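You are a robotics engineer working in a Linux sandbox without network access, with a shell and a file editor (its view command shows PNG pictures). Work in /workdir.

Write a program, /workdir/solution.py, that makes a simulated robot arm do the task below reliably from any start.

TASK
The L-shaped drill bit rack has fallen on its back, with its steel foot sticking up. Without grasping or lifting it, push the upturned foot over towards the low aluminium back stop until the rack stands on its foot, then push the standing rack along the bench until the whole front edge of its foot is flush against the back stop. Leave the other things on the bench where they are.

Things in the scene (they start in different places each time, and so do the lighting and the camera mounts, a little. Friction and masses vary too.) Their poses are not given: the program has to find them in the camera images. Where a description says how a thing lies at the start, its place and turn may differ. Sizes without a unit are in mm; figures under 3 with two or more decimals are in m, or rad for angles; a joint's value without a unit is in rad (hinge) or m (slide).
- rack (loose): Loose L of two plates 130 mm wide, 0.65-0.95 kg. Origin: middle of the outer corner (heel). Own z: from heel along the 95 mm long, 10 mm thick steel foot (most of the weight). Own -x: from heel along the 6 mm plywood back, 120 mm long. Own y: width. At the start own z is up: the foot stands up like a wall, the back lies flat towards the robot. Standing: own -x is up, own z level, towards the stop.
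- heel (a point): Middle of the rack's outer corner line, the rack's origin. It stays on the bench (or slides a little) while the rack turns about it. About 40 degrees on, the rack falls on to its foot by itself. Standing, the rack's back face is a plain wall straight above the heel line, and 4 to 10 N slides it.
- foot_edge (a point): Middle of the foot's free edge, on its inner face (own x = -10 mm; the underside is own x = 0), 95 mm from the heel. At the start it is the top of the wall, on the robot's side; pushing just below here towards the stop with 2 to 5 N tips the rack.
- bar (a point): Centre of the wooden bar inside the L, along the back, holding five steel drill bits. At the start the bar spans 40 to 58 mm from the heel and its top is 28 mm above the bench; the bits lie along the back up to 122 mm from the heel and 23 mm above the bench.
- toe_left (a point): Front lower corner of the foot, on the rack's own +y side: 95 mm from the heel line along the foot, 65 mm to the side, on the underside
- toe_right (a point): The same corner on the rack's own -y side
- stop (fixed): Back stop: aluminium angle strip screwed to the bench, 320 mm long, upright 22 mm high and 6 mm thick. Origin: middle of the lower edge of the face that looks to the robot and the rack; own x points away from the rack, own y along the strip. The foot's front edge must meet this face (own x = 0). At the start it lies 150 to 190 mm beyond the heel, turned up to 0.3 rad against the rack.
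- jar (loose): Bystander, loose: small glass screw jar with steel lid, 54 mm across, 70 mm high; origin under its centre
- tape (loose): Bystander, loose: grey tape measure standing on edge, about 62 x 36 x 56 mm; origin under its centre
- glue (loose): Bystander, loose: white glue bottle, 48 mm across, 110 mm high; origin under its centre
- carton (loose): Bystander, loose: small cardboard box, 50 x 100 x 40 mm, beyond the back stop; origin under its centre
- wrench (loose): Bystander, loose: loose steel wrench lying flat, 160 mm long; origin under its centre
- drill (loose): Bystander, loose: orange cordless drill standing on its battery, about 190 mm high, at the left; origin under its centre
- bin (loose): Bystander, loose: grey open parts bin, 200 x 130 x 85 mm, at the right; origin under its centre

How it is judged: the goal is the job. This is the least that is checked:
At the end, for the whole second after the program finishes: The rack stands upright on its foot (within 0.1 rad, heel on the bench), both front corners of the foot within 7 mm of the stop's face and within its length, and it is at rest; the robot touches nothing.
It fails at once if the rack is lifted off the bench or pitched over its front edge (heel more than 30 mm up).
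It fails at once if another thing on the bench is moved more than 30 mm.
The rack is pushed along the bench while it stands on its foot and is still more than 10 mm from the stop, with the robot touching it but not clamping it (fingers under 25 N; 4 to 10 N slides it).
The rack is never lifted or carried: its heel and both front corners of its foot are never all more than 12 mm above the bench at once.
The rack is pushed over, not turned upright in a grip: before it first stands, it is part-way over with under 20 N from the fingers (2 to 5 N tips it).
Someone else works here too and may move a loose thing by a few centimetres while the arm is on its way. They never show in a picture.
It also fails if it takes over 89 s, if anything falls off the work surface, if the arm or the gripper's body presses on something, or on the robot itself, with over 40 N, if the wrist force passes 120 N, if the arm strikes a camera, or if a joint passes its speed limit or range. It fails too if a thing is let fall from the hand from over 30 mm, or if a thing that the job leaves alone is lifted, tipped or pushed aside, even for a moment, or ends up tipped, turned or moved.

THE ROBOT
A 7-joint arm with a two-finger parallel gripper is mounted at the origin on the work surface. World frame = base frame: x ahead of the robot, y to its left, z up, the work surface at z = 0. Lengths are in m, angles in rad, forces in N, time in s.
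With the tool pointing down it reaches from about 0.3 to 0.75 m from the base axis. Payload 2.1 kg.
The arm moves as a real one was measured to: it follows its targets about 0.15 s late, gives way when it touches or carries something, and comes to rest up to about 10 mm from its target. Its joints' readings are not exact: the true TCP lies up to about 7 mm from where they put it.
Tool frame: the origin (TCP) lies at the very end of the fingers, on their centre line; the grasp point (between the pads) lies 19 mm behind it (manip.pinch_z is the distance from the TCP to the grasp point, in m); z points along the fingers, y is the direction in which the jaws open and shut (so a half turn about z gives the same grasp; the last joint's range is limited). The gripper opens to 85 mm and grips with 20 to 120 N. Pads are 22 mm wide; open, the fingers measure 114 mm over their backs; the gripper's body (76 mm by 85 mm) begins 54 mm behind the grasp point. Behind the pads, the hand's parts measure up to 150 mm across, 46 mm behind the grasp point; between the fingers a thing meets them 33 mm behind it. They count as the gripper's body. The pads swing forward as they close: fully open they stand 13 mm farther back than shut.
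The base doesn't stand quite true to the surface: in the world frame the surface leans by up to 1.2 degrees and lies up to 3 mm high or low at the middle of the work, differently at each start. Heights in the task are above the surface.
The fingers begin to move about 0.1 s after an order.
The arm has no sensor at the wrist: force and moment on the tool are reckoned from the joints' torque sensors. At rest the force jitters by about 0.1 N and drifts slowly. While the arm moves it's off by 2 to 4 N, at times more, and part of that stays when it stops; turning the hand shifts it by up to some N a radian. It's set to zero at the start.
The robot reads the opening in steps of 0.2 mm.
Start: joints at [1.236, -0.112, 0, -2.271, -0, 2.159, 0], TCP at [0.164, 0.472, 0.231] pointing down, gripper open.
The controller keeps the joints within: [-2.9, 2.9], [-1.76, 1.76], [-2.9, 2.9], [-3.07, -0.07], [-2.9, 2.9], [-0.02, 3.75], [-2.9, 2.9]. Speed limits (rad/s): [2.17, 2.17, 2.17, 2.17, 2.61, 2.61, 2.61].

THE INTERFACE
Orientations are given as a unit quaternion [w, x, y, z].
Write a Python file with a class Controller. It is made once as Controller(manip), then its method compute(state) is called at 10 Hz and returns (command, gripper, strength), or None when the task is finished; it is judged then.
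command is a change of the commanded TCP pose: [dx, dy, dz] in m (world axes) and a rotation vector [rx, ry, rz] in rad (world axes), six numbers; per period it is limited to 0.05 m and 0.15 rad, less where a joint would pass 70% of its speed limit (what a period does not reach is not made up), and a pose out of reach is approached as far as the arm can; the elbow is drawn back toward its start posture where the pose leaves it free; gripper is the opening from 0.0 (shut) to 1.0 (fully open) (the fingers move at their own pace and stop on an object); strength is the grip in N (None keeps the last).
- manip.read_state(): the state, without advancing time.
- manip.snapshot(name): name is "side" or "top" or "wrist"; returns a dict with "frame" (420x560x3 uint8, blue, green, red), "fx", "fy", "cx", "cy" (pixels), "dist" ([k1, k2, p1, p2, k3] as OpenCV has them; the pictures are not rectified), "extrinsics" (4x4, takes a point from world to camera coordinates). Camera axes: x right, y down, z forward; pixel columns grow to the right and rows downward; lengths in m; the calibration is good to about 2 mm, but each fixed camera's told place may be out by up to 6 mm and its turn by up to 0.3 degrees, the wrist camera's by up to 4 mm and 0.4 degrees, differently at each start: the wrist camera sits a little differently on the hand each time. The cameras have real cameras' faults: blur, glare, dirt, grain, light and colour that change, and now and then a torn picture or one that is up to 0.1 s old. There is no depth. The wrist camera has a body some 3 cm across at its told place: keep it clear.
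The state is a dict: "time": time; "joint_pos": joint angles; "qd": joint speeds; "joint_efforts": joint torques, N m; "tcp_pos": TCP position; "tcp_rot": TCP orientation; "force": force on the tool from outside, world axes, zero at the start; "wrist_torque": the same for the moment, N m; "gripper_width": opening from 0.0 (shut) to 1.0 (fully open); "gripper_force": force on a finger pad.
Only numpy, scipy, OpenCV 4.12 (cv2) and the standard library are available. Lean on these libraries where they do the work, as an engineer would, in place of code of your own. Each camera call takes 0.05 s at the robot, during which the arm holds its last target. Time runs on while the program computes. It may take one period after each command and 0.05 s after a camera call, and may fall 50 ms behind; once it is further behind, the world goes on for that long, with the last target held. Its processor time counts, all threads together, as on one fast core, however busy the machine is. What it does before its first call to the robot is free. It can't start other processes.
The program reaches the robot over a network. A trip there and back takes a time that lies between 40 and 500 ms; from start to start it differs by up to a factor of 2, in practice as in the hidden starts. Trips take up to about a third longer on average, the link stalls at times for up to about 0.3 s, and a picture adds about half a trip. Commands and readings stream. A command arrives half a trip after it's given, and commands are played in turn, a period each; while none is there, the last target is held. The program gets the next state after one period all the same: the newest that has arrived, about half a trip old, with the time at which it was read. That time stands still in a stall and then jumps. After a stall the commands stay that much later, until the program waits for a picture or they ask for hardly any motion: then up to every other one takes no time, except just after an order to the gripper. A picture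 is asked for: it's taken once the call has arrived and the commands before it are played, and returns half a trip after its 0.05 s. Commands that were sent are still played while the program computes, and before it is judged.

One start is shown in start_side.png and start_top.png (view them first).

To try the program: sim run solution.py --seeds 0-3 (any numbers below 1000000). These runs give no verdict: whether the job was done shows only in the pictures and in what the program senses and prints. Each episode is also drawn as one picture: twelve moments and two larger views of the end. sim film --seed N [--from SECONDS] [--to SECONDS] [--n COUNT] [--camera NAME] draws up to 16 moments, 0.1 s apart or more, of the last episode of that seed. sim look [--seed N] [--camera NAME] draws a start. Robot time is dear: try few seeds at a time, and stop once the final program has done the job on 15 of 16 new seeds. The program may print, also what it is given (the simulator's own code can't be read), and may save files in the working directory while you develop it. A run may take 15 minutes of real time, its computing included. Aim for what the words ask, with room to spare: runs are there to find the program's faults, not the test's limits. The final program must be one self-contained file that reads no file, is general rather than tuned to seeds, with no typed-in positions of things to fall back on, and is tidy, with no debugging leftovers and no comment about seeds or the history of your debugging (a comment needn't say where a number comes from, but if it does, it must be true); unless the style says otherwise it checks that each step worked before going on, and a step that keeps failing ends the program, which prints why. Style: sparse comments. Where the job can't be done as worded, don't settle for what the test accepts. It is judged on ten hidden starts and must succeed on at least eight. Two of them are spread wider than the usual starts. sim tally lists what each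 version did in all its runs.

View /workdir/start_side.png

View /workdir/start_top.png

```bash
cd /workdir; ls -la; sim --help; sim run --help; sim look --help; sim film --help; nproc; python3 --version
```

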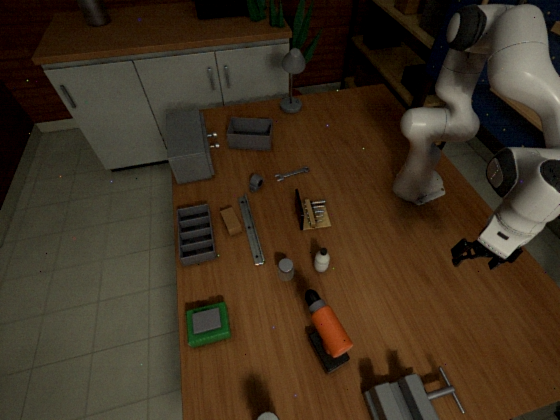

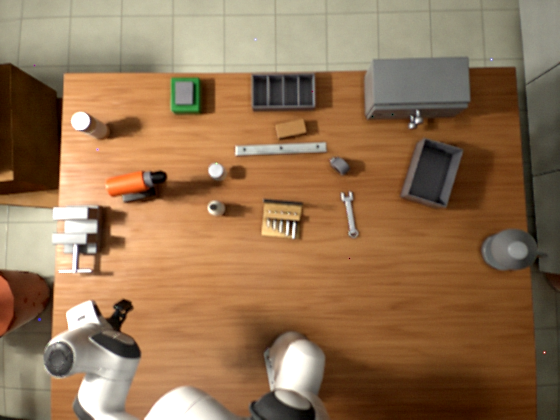

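```text
total 632
drwxr-xr-x  3 agent agent   4096 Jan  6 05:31 .
drwxr-xr-x 23 root  root    4096 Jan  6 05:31 ..
drwxr-xr-x  2 agent agent   4096 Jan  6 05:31 pics
-rw-r--r--  1 agent agent 335234 Jan  1  1970 start_side.png
-rw-r--r--  1 agent agent 297621 Jan  1  1970 start_top.png
usage: sim [-h] {run,look,film,tally} ...

positional arguments:
  {run,look,film,tally}

options:
  -h, --help            show this help message and exit
usage: sim run [-h] [--seeds SEEDS] [--film] program

positional arguments:
  program

options:
  -h, --help     show this help message and exit
  --seeds SEEDS
  --film
usage: sim look [-h] [--seed SEED] [--camera CAMERA]

options:
  -h, --help       show this help message and exit
  --seed SEED
  --camera CAMERA
usage: sim film [-h] [--seed SEED] [--from START] [--to STOP] [--n N]
                [--camera CAMERA]

options:
  -h, --help       show this help message and exit
  --seed SEED
  --from START
  --to STOP
  --n N
  --camera CAMERA
4
Python 3.13.15
```

```bash
cd /workdir; sim look --seed 1; sim look --seed 2 --camera top; sim look --seed 2 --camera wrist; ls pics; sim tally; python3 -c "import cv2,scipy,numpy;print(cv2.__version__,scipy.__version__,numpy.__version__)"; pip list 2>/dev/null
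```

```text
picture: /workdir/pics/look_1.png
picture: /workdir/pics/look_2.png
picture: /workdir/pics/look_3.png
look_1.png
look_2.png
look_3.png
no runs yet
4.12.0 1.16.1 2.3.5
```

View /workdir/pics/look_1.png

View /workdir/pics/look_2.png

View /workdir/pics/look_3.png

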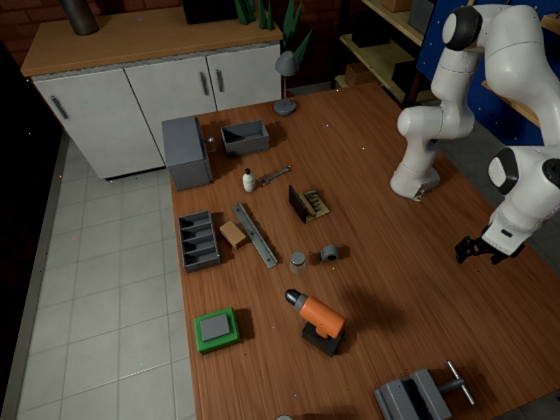

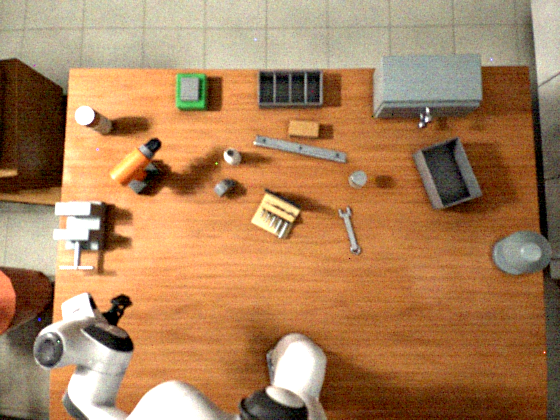

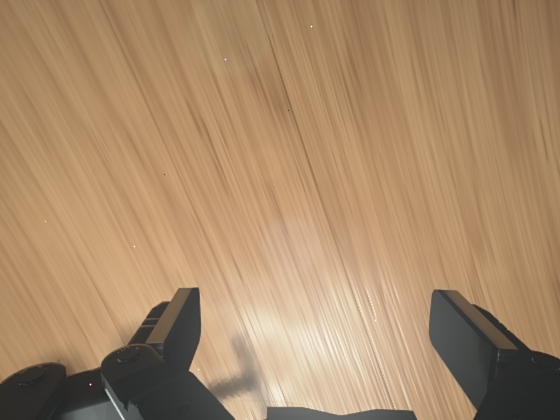

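```bash
mkdir -p /workdir/dev /workdir/data; cd /workdir; cat > dev/probe.py <<'E'
import numpy as np, pickle, time, os
from scipy.spatial.transform import Rotation as Rot
np.set_printoptions(precision=4,suppress=True)
def R_of(s): q=s['tcp_rot']; return Rot.from_quat([q[1],q[2],q[3],q[0]])
class Controller:
    def __init__(s,m):
        s.m=m; s.g=s.run(); s.log=[]; s.pics=[]; s.grip=1.0
    def compute(s,st):
        s.st=st; s.log.append(st)
        try: c=next(s.g)
        except StopIteration:
            pickle.dump((s.pics,s.log),open('/workdir/data/probe_%d.pkl'%(time.time()*1000),'wb')); return None
        return list(c),s.grip,None
    def snap(s,n):
        p=s.m.snapshot(n); p['name']=n; p['state']=s.m.read_state(); s.pics.append(p); return p
    def move(s,p,R,n):
        d=np.array(p)-s.p; r=(R*s.R.inv()).as_rotvec()
        u=np.linspace(0,1,n+1); u=np.diff(u*u*(3-2*u))
        for k in u: yield np.r_[d*k,r*k]
        s.p=np.array(p); s.R=R
        for k in range(8): yield np.zeros(6)
        print(s.st['time'],s.st['tcp_pos']-s.p,(R_of(s.st)*R.inv()).as_rotvec(),s.st['force'],s.st['joint_pos'])
    def run(s):
        s.p=np.array(s.st['tcp_pos']); s.R=R_of(s.st)
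        print(s.st, s.R.as_matrix(), [a for a in dir(s.m) if a[0]!='_'])
        for n in ('top','side','wrist'):
            p=s.snap(n); E=np.array(p['extrinsics']); C=np.linalg.inv(E)
            print(n,p['fx'],p['fy'],p['cx'],p['cy'],p['dist'],C,p['state']['time'])
        T=np.eye(4);T[:3,:3]=s.R.as_matrix();T[:3,3]=s.p
        print(np.linalg.inv(T)@C)
        s.grip=0.
        R0=Rot.from_rotvec([0,0,-1.236])*s.R
        yield from s.move([0.3,0.3,0.3],Rot.from_rotvec([0,0,-.5])*s.R,12)
        yield from s.move([0.48,0,0.28],R0,20)
        s.snap('wrist'); s.snap('top'); s.snap('side')
        yield from s.move([0.48,0,0.18],R0,10)
        s.snap('wrist'); s.snap('top'); s.snap('side')
E
sim run dev/probe.py --seeds 0
```

```text
seed 0: ran (11.3 s)
  peaks (forces smoothed over 0.04 s; joint_speed as a share of its limit): {'wrist_N': 1.52, 'joint_speed': 0.21}
  printed:
    {'time': 0.0, 'joint_pos': array([ 1.236 , -0.1122,  0.    , -2.2722, -0.    ,  2.1591,  0.    ]), 'qd': array([-0.0018, -0.0014, -0.0014, -0.0005,  0.0008,  0.0019,  0.0002]), 'joint_efforts': array([ -0.1127, -26.3049,  -0.2348,  22.6284,   0.5774,   2.5022,
             0.0097]), 'tcp_pos': array([0.1641, 0.4717, 0.231 ]), 'tcp_rot': array([ 0.0003,  0.815 ,  0.5794, -0.0004]), 'force': array([0., 0., 0.]), 'wrist_torque': array([-0.0018, -0.0011, -0.0027]), 'gripper_force': 0.0, 'gripper_width': 0.9989461358313818} [[ 0.3286  0.9445 -0.0003]
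     [ 0.9445 -0.3286 -0.0008]
     [-0.0009  0.     -1.    ]] ['MotionError', 'pinch_z', 'read_state', 'snapshot']
    top 415.0125 415.0125 285.3625 185.525 [ 0.16 -0.22  0.    0.    0.  ] [[ 0.011  -0.9925  0.1217  0.3891]
     [-0.9999 -0.0096  0.0121 -0.009 ]
     [-0.0109 -0.1218 -0.9925  1.4496]
     [ 0.      0.      0.      1.    ]] 0.2833
    side 308.14583333333337 308.14583333333337 287.41583333333335 203.2758333333333 [0. 0. 0. 0. 0.] [[-0.9652  0.2058 -0.1614  0.7458]
     [ 0.2615  0.765  -0.5886  0.6873]
     [ 0.0023 -0.6103 -0.7922  1.0022]
     [ 0.      0.      0.      1.    ]] 0.6583
    wrist 377.1075 377.1075 279.115 220.21875 [0.1644 0.     0.     0.     0.    ] [[-0.9443  0.3172  0.0873  0.1538]
     [ 0.329   0.9094  0.2544  0.4046]
     [ 0.0013  0.2689 -0.9632  0.374 ]
     [ 0.      0.      0.      1.    ]] 1.025
    [[ 0.0004  0.9629  0.2698 -0.0669]
     [-1.      0.0007 -0.0012  0.0123]
     [-0.0013 -0.2698  0.9629 -0.143 ]
     [ 0.      0.      0.      1.    ]]
    3.025 [ 0.0025  0.0055 -0.002 ] [0.0113 0.0041 0.0128] [ 2.4174 -0.6057 -1.0494] [ 0.9484 -0.3953 -0.1481 -2.3744 -0.0503  1.9868  0.0829]
    5.8333 [-0.0053 -0.0016  0.0001] [-0.0164  0.0068 -0.0061] [ 3.5759 -3.8497 -1.0045] [ 0.3118 -0.2393 -0.2886 -2.2635 -0.093   2.0237  0.0785]
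    8.75 [-0.0038 -0.0019 -0.    ] [-0.0184  0.0193 -0.0071] [ 3.1294 -4.3632  0.3201] [ 0.168  -0.0966 -0.1632 -2.3923 -0.0445  2.2761  0.0421]
seed 0 drawn, picture: /workdir/pics/film_1_0.png
1 run
```

```bash
cd /workdir; cat > dev/show.py <<'E'
import pickle,sys,cv2,numpy as np
pics,log=pickle.load(open(sys.argv[1],'rb'))[:2]
f=[p['frame'] for p in pics]
while len(f)%3: f.append(f[0]*0)
cv2.imwrite('/tmp/a.png',np.vstack([np.hstack(f[i:i+3]) for i in range(0,len(f),3)]))
E
python3 dev/show.py data/probe_*.pkl
```

View /tmp/a.png

View /workdir/pics/film_1_0.png

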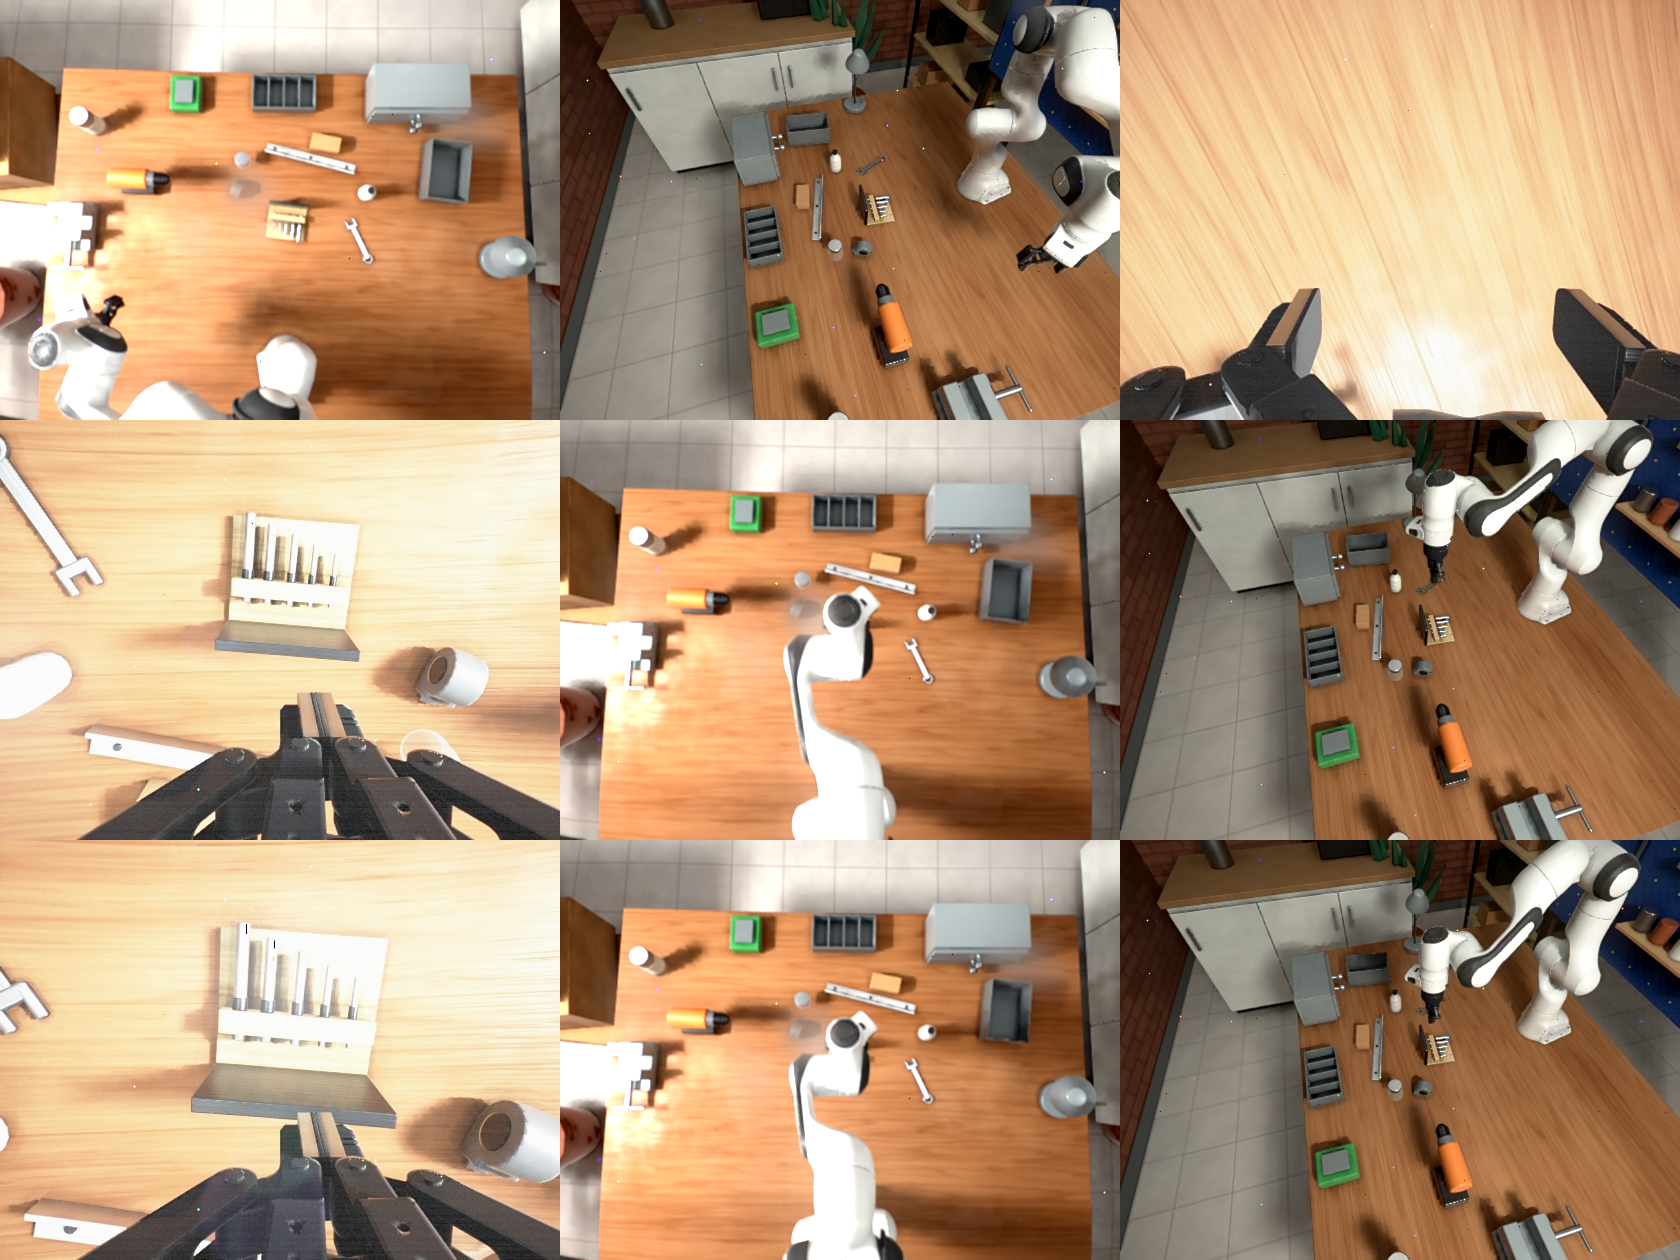

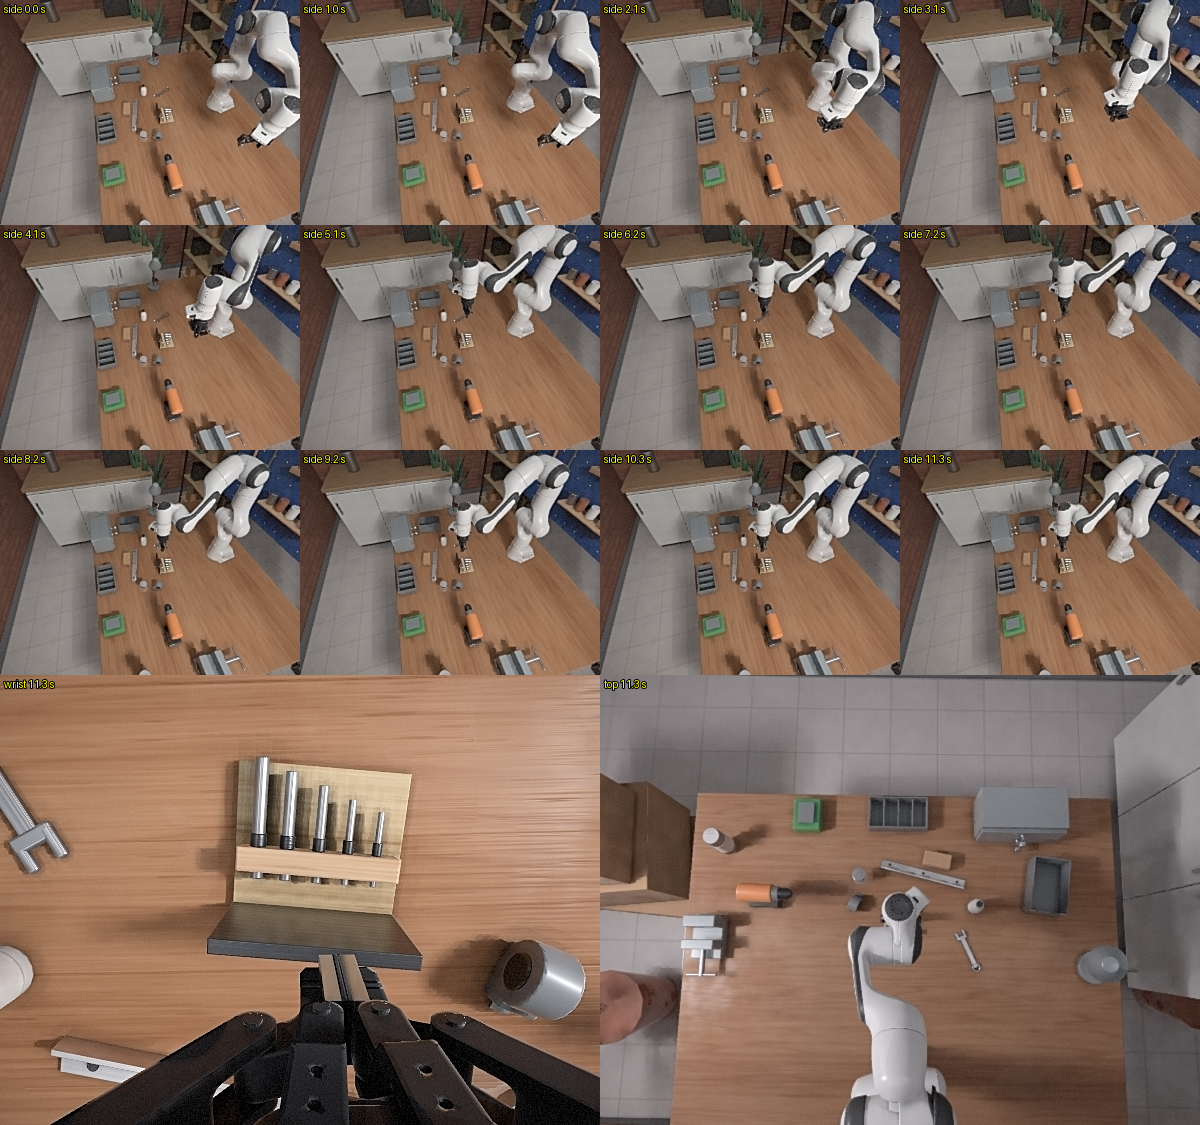

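```bash
cd /workdir; mkdir -p data/look; for s in $(seq 10 33); do for c in top side; do f=$(sim look --seed $s --camera $c | awk '{print $2}'); mv $f data/look/${c}_$s.png; done; done; sim tally
python3 - <<'E'
import cv2,numpy as np
for c,(y0,y1,x0,x1) in (('top',(105,275,185,395)),('side',(130,300,180,390))):
    f=[cv2.resize(cv2.imread(f'data/look/{c}_{s}.png')[y0:y1,x0:x1],None,fx=1.5,fy=1.5,interpolation=cv2.INTER_CUBIC) for s in range(10,34)]
    cv2.imwrite(f'/tmp/{c}.png',np.vstack([np.hstack(f[i:i+6]) for i in range(0,24,6)]))
E
```

View /tmp/top.png

View /tmp/side.png

```text
version 1, dev/probe.py: 1 runs, on seeds 0; peak wrist force 2 N, highest fall 0 mm, largest shift of a thing to be left alone 0 mm
The program as it stands hasn't run.
```

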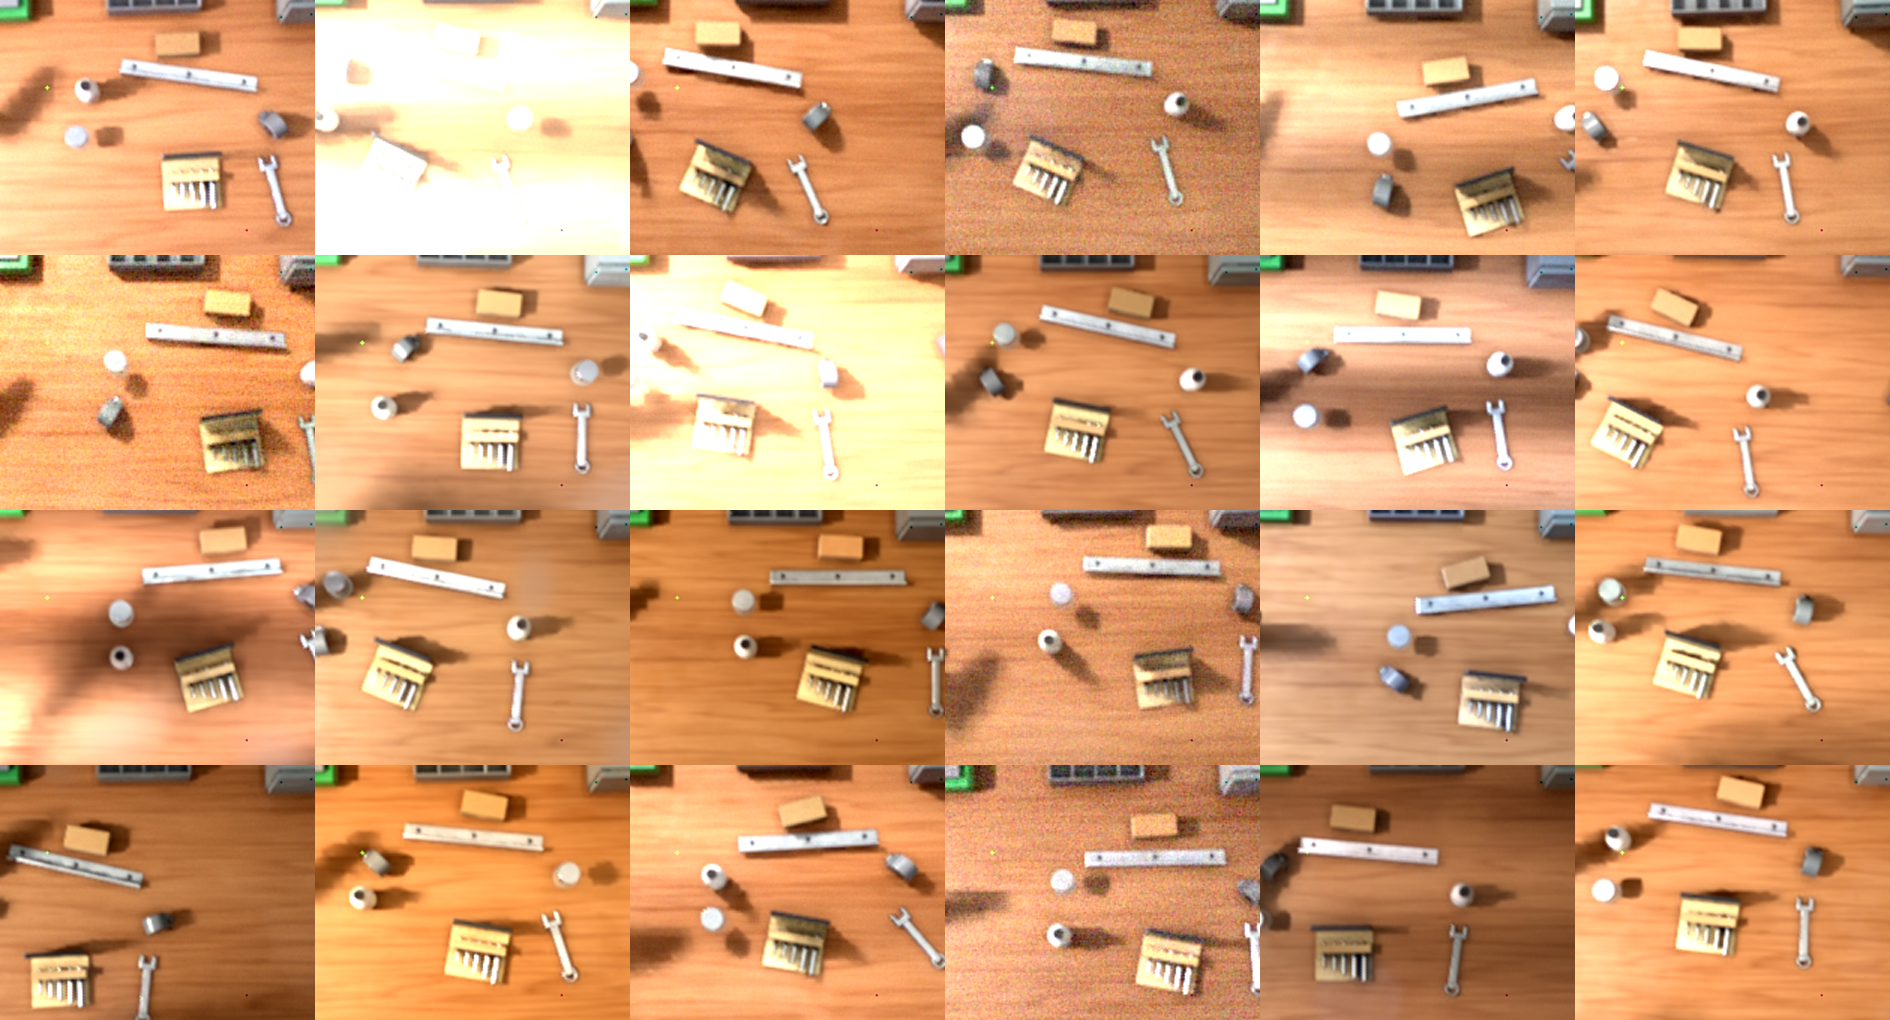

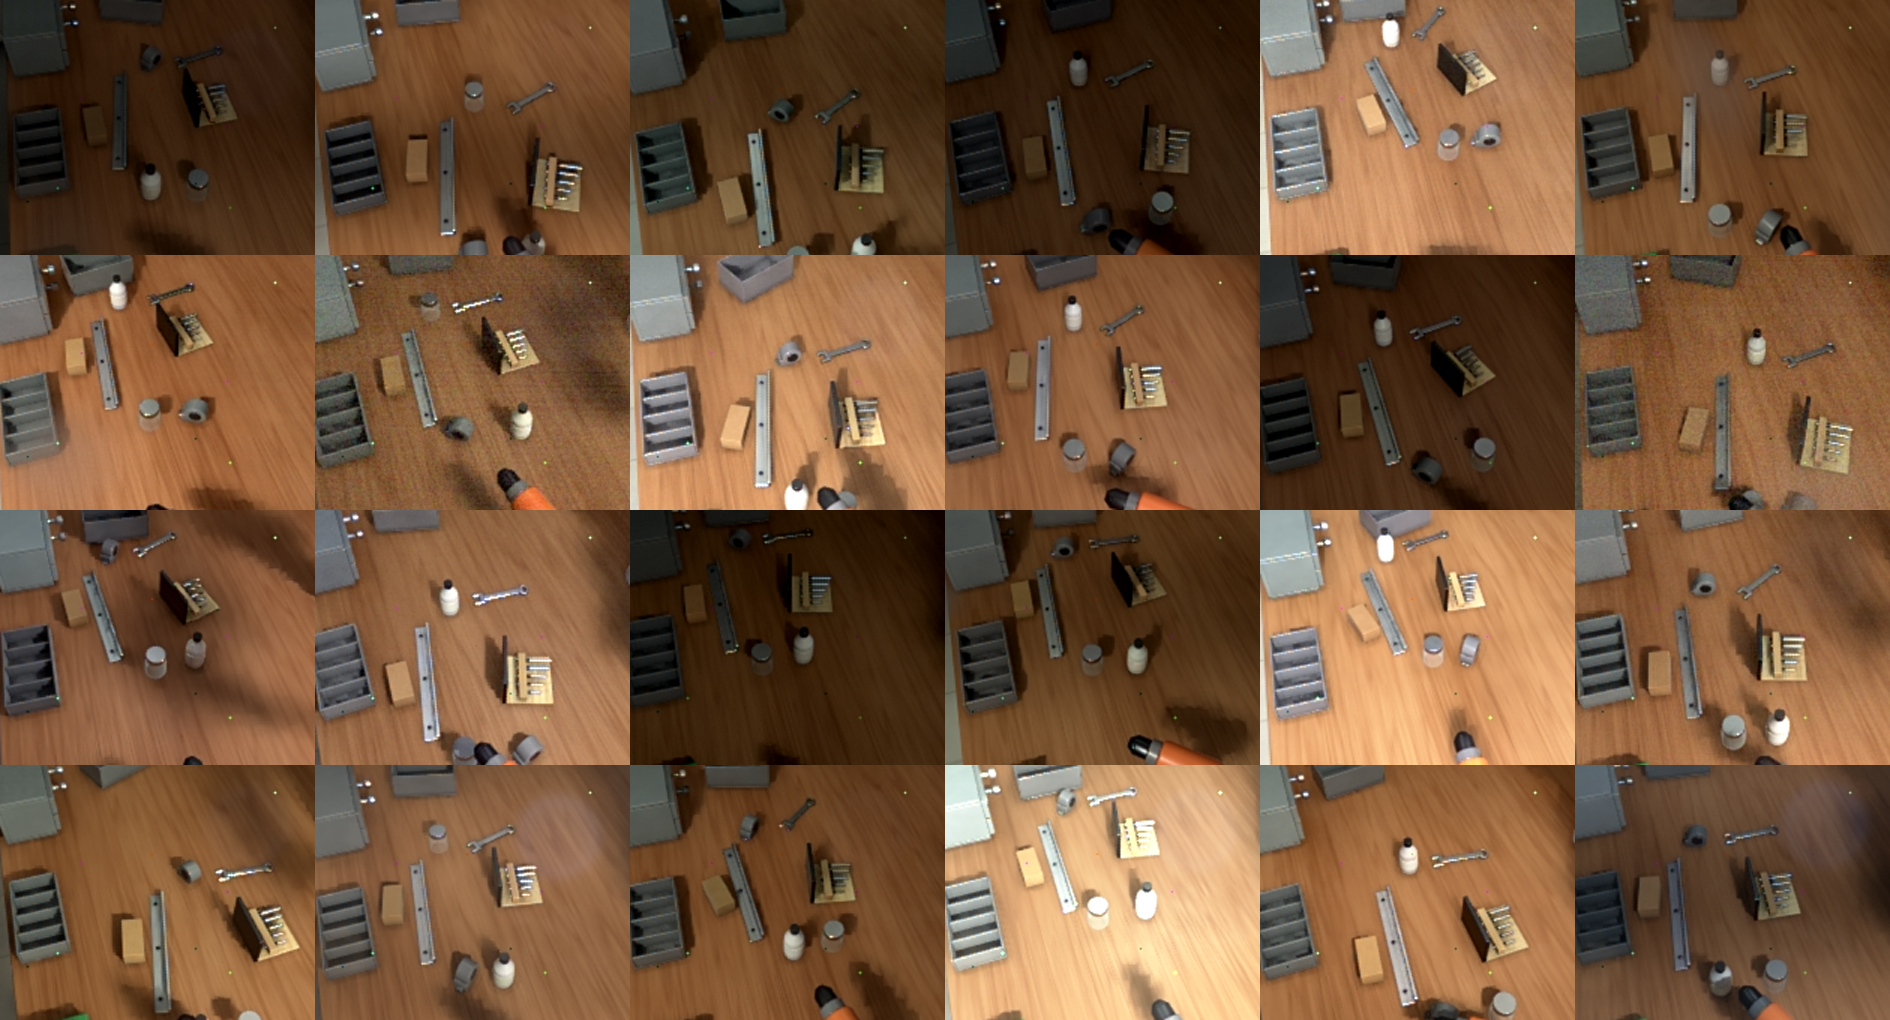

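```bash
cd /workdir; for s in $(seq 10 33); do f=$(sim look --seed $s --camera wrist | awk '{print $2}'); mv $f data/look/wrist_$s.png; done
python3 - <<'E'
import cv2,numpy as np
f=[cv2.resize(cv2.imread(f'data/look/wrist_{s}.png'),None,fx=.5,fy=.5,interpolation=cv2.INTER_AREA) for s in range(10,34)]
cv2.imwrite(f'/tmp/w.png',np.vstack([np.hstack(f[i:i+6]) for i in range(0,24,6)]))
E
cat > dev/still.py <<'E'
import pickle,time
class Controller:
    def __init__(s,m): s.m=m
    def compute(s,st):
        P=[]
        for n in ('top','side'):
            p=s.m.snapshot(n); p['name']=n; P.append(p)
        f='/workdir/data/still_%d.pkl'%(time.time()*1000)
        pickle.dump((P,[]),open(f,'wb')); print(f)
E
sim run dev/still.py --seeds 10-21 | grep -E "ran|pkl"
```

View /tmp/w.png

```text
seed 10: ran (1.9 s)
    /workdir/data/still_1799213793068.pkl
seed 11: ran (2.15 s)
    /workdir/data/still_1799213793232.pkl
seed 12: ran (2.2 s)
    /workdir/data/still_1799213793236.pkl
seed 13: ran (1.9 s)
    /workdir/data/still_1799213793092.pkl
seed 14: ran (1.98 s)
    /workdir/data/still_1799213796458.pkl
seed 15: ran (1.96 s)
    /workdir/data/still_1799213796757.pkl
seed 16: ran (1.97 s)
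    /workdir/data/still_1799213796861.pkl
seed 17: ran (1.96 s)
    /workdir/data/still_1799213796819.pkl
seed 18: ran (1.91 s)
    /workdir/data/still_1799213799577.pkl
seed 19: ran (2.14 s)
    /workdir/data/still_1799213800439.pkl
seed 20: ran (2.24 s)
    /workdir/data/still_1799213800464.pkl
seed 21: ran (1.92 s)
    /workdir/data/still_1799213800305.pkl
```

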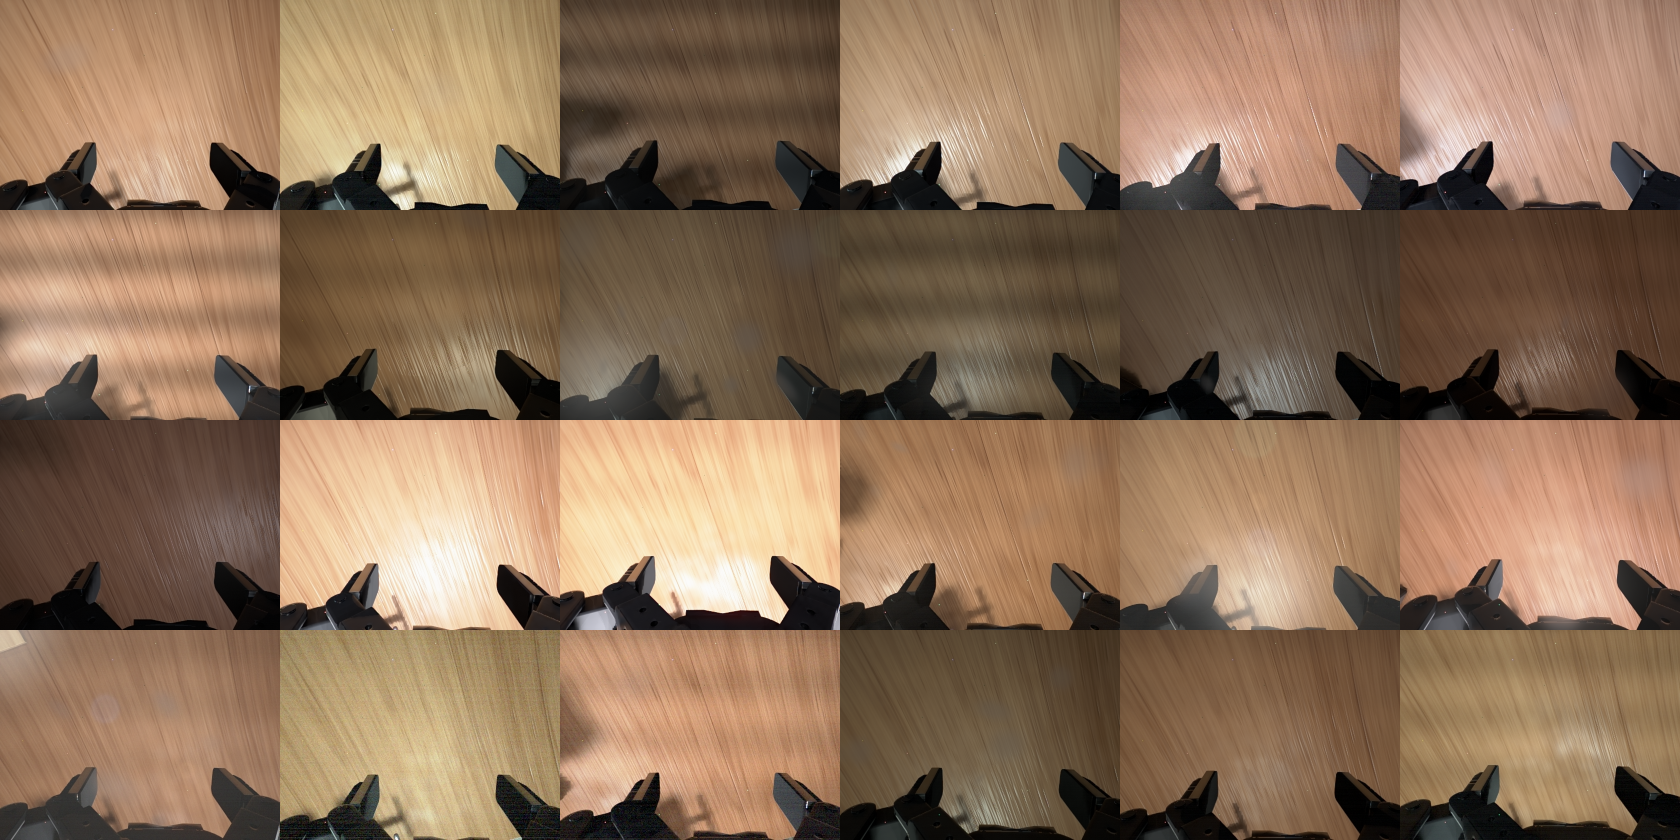

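```bash
cd /workdir; python3 - <<'E'
import cv2,numpy as np,pickle,glob
pics,_=pickle.load(open(glob.glob('data/probe_*')[0],'rb'))
def ortho(p,z,x0=.35,x1=.8,y0=-.3,y1=.2,r=.001):
    X,Y=np.meshgrid(np.arange(x1,x0,-r),np.arange(y1,y0,-r),indexing='ij')
    P=np.stack([X,Y,0*X+z],-1).reshape(-1,3);E=np.array(p['extrinsics'])
    K=np.array([[p['fx'],0,p['cx']],[0,p['fy'],p['cy']],[0,0,1]])
    uv=cv2.projectPoints(P,cv2.Rodrigues(E[:3,:3])[0],E[:3,3],K,np.array(p['dist']))[0].reshape(*X.shape,2).astype('f4')
    return cv2.remap(p['frame'],uv,None,cv2.INTER_CUBIC)
a=np.hstack([ortho(pics[i],.003) for i in (0,1,3)])
f=cv2.imread('pics/film_1_0.png')
b=cv2.resize(f[1010:1110,30:200],None,fx=4,fy=4,interpolation=cv2.INTER_CUBIC)
c=cv2.resize(pics[3]['frame'][280:380,70:240],None,fx=4,fy=4,interpolation=cv2.INTER_CUBIC)
b=np.hstack([b,c]);b=np.pad(b,((0,0),(0,a.shape[1]-b.shape[1]),(0,0)))
cv2.imwrite('/tmp/a.png',np.vstack([a,b]))
E
```

View /tmp/a.png

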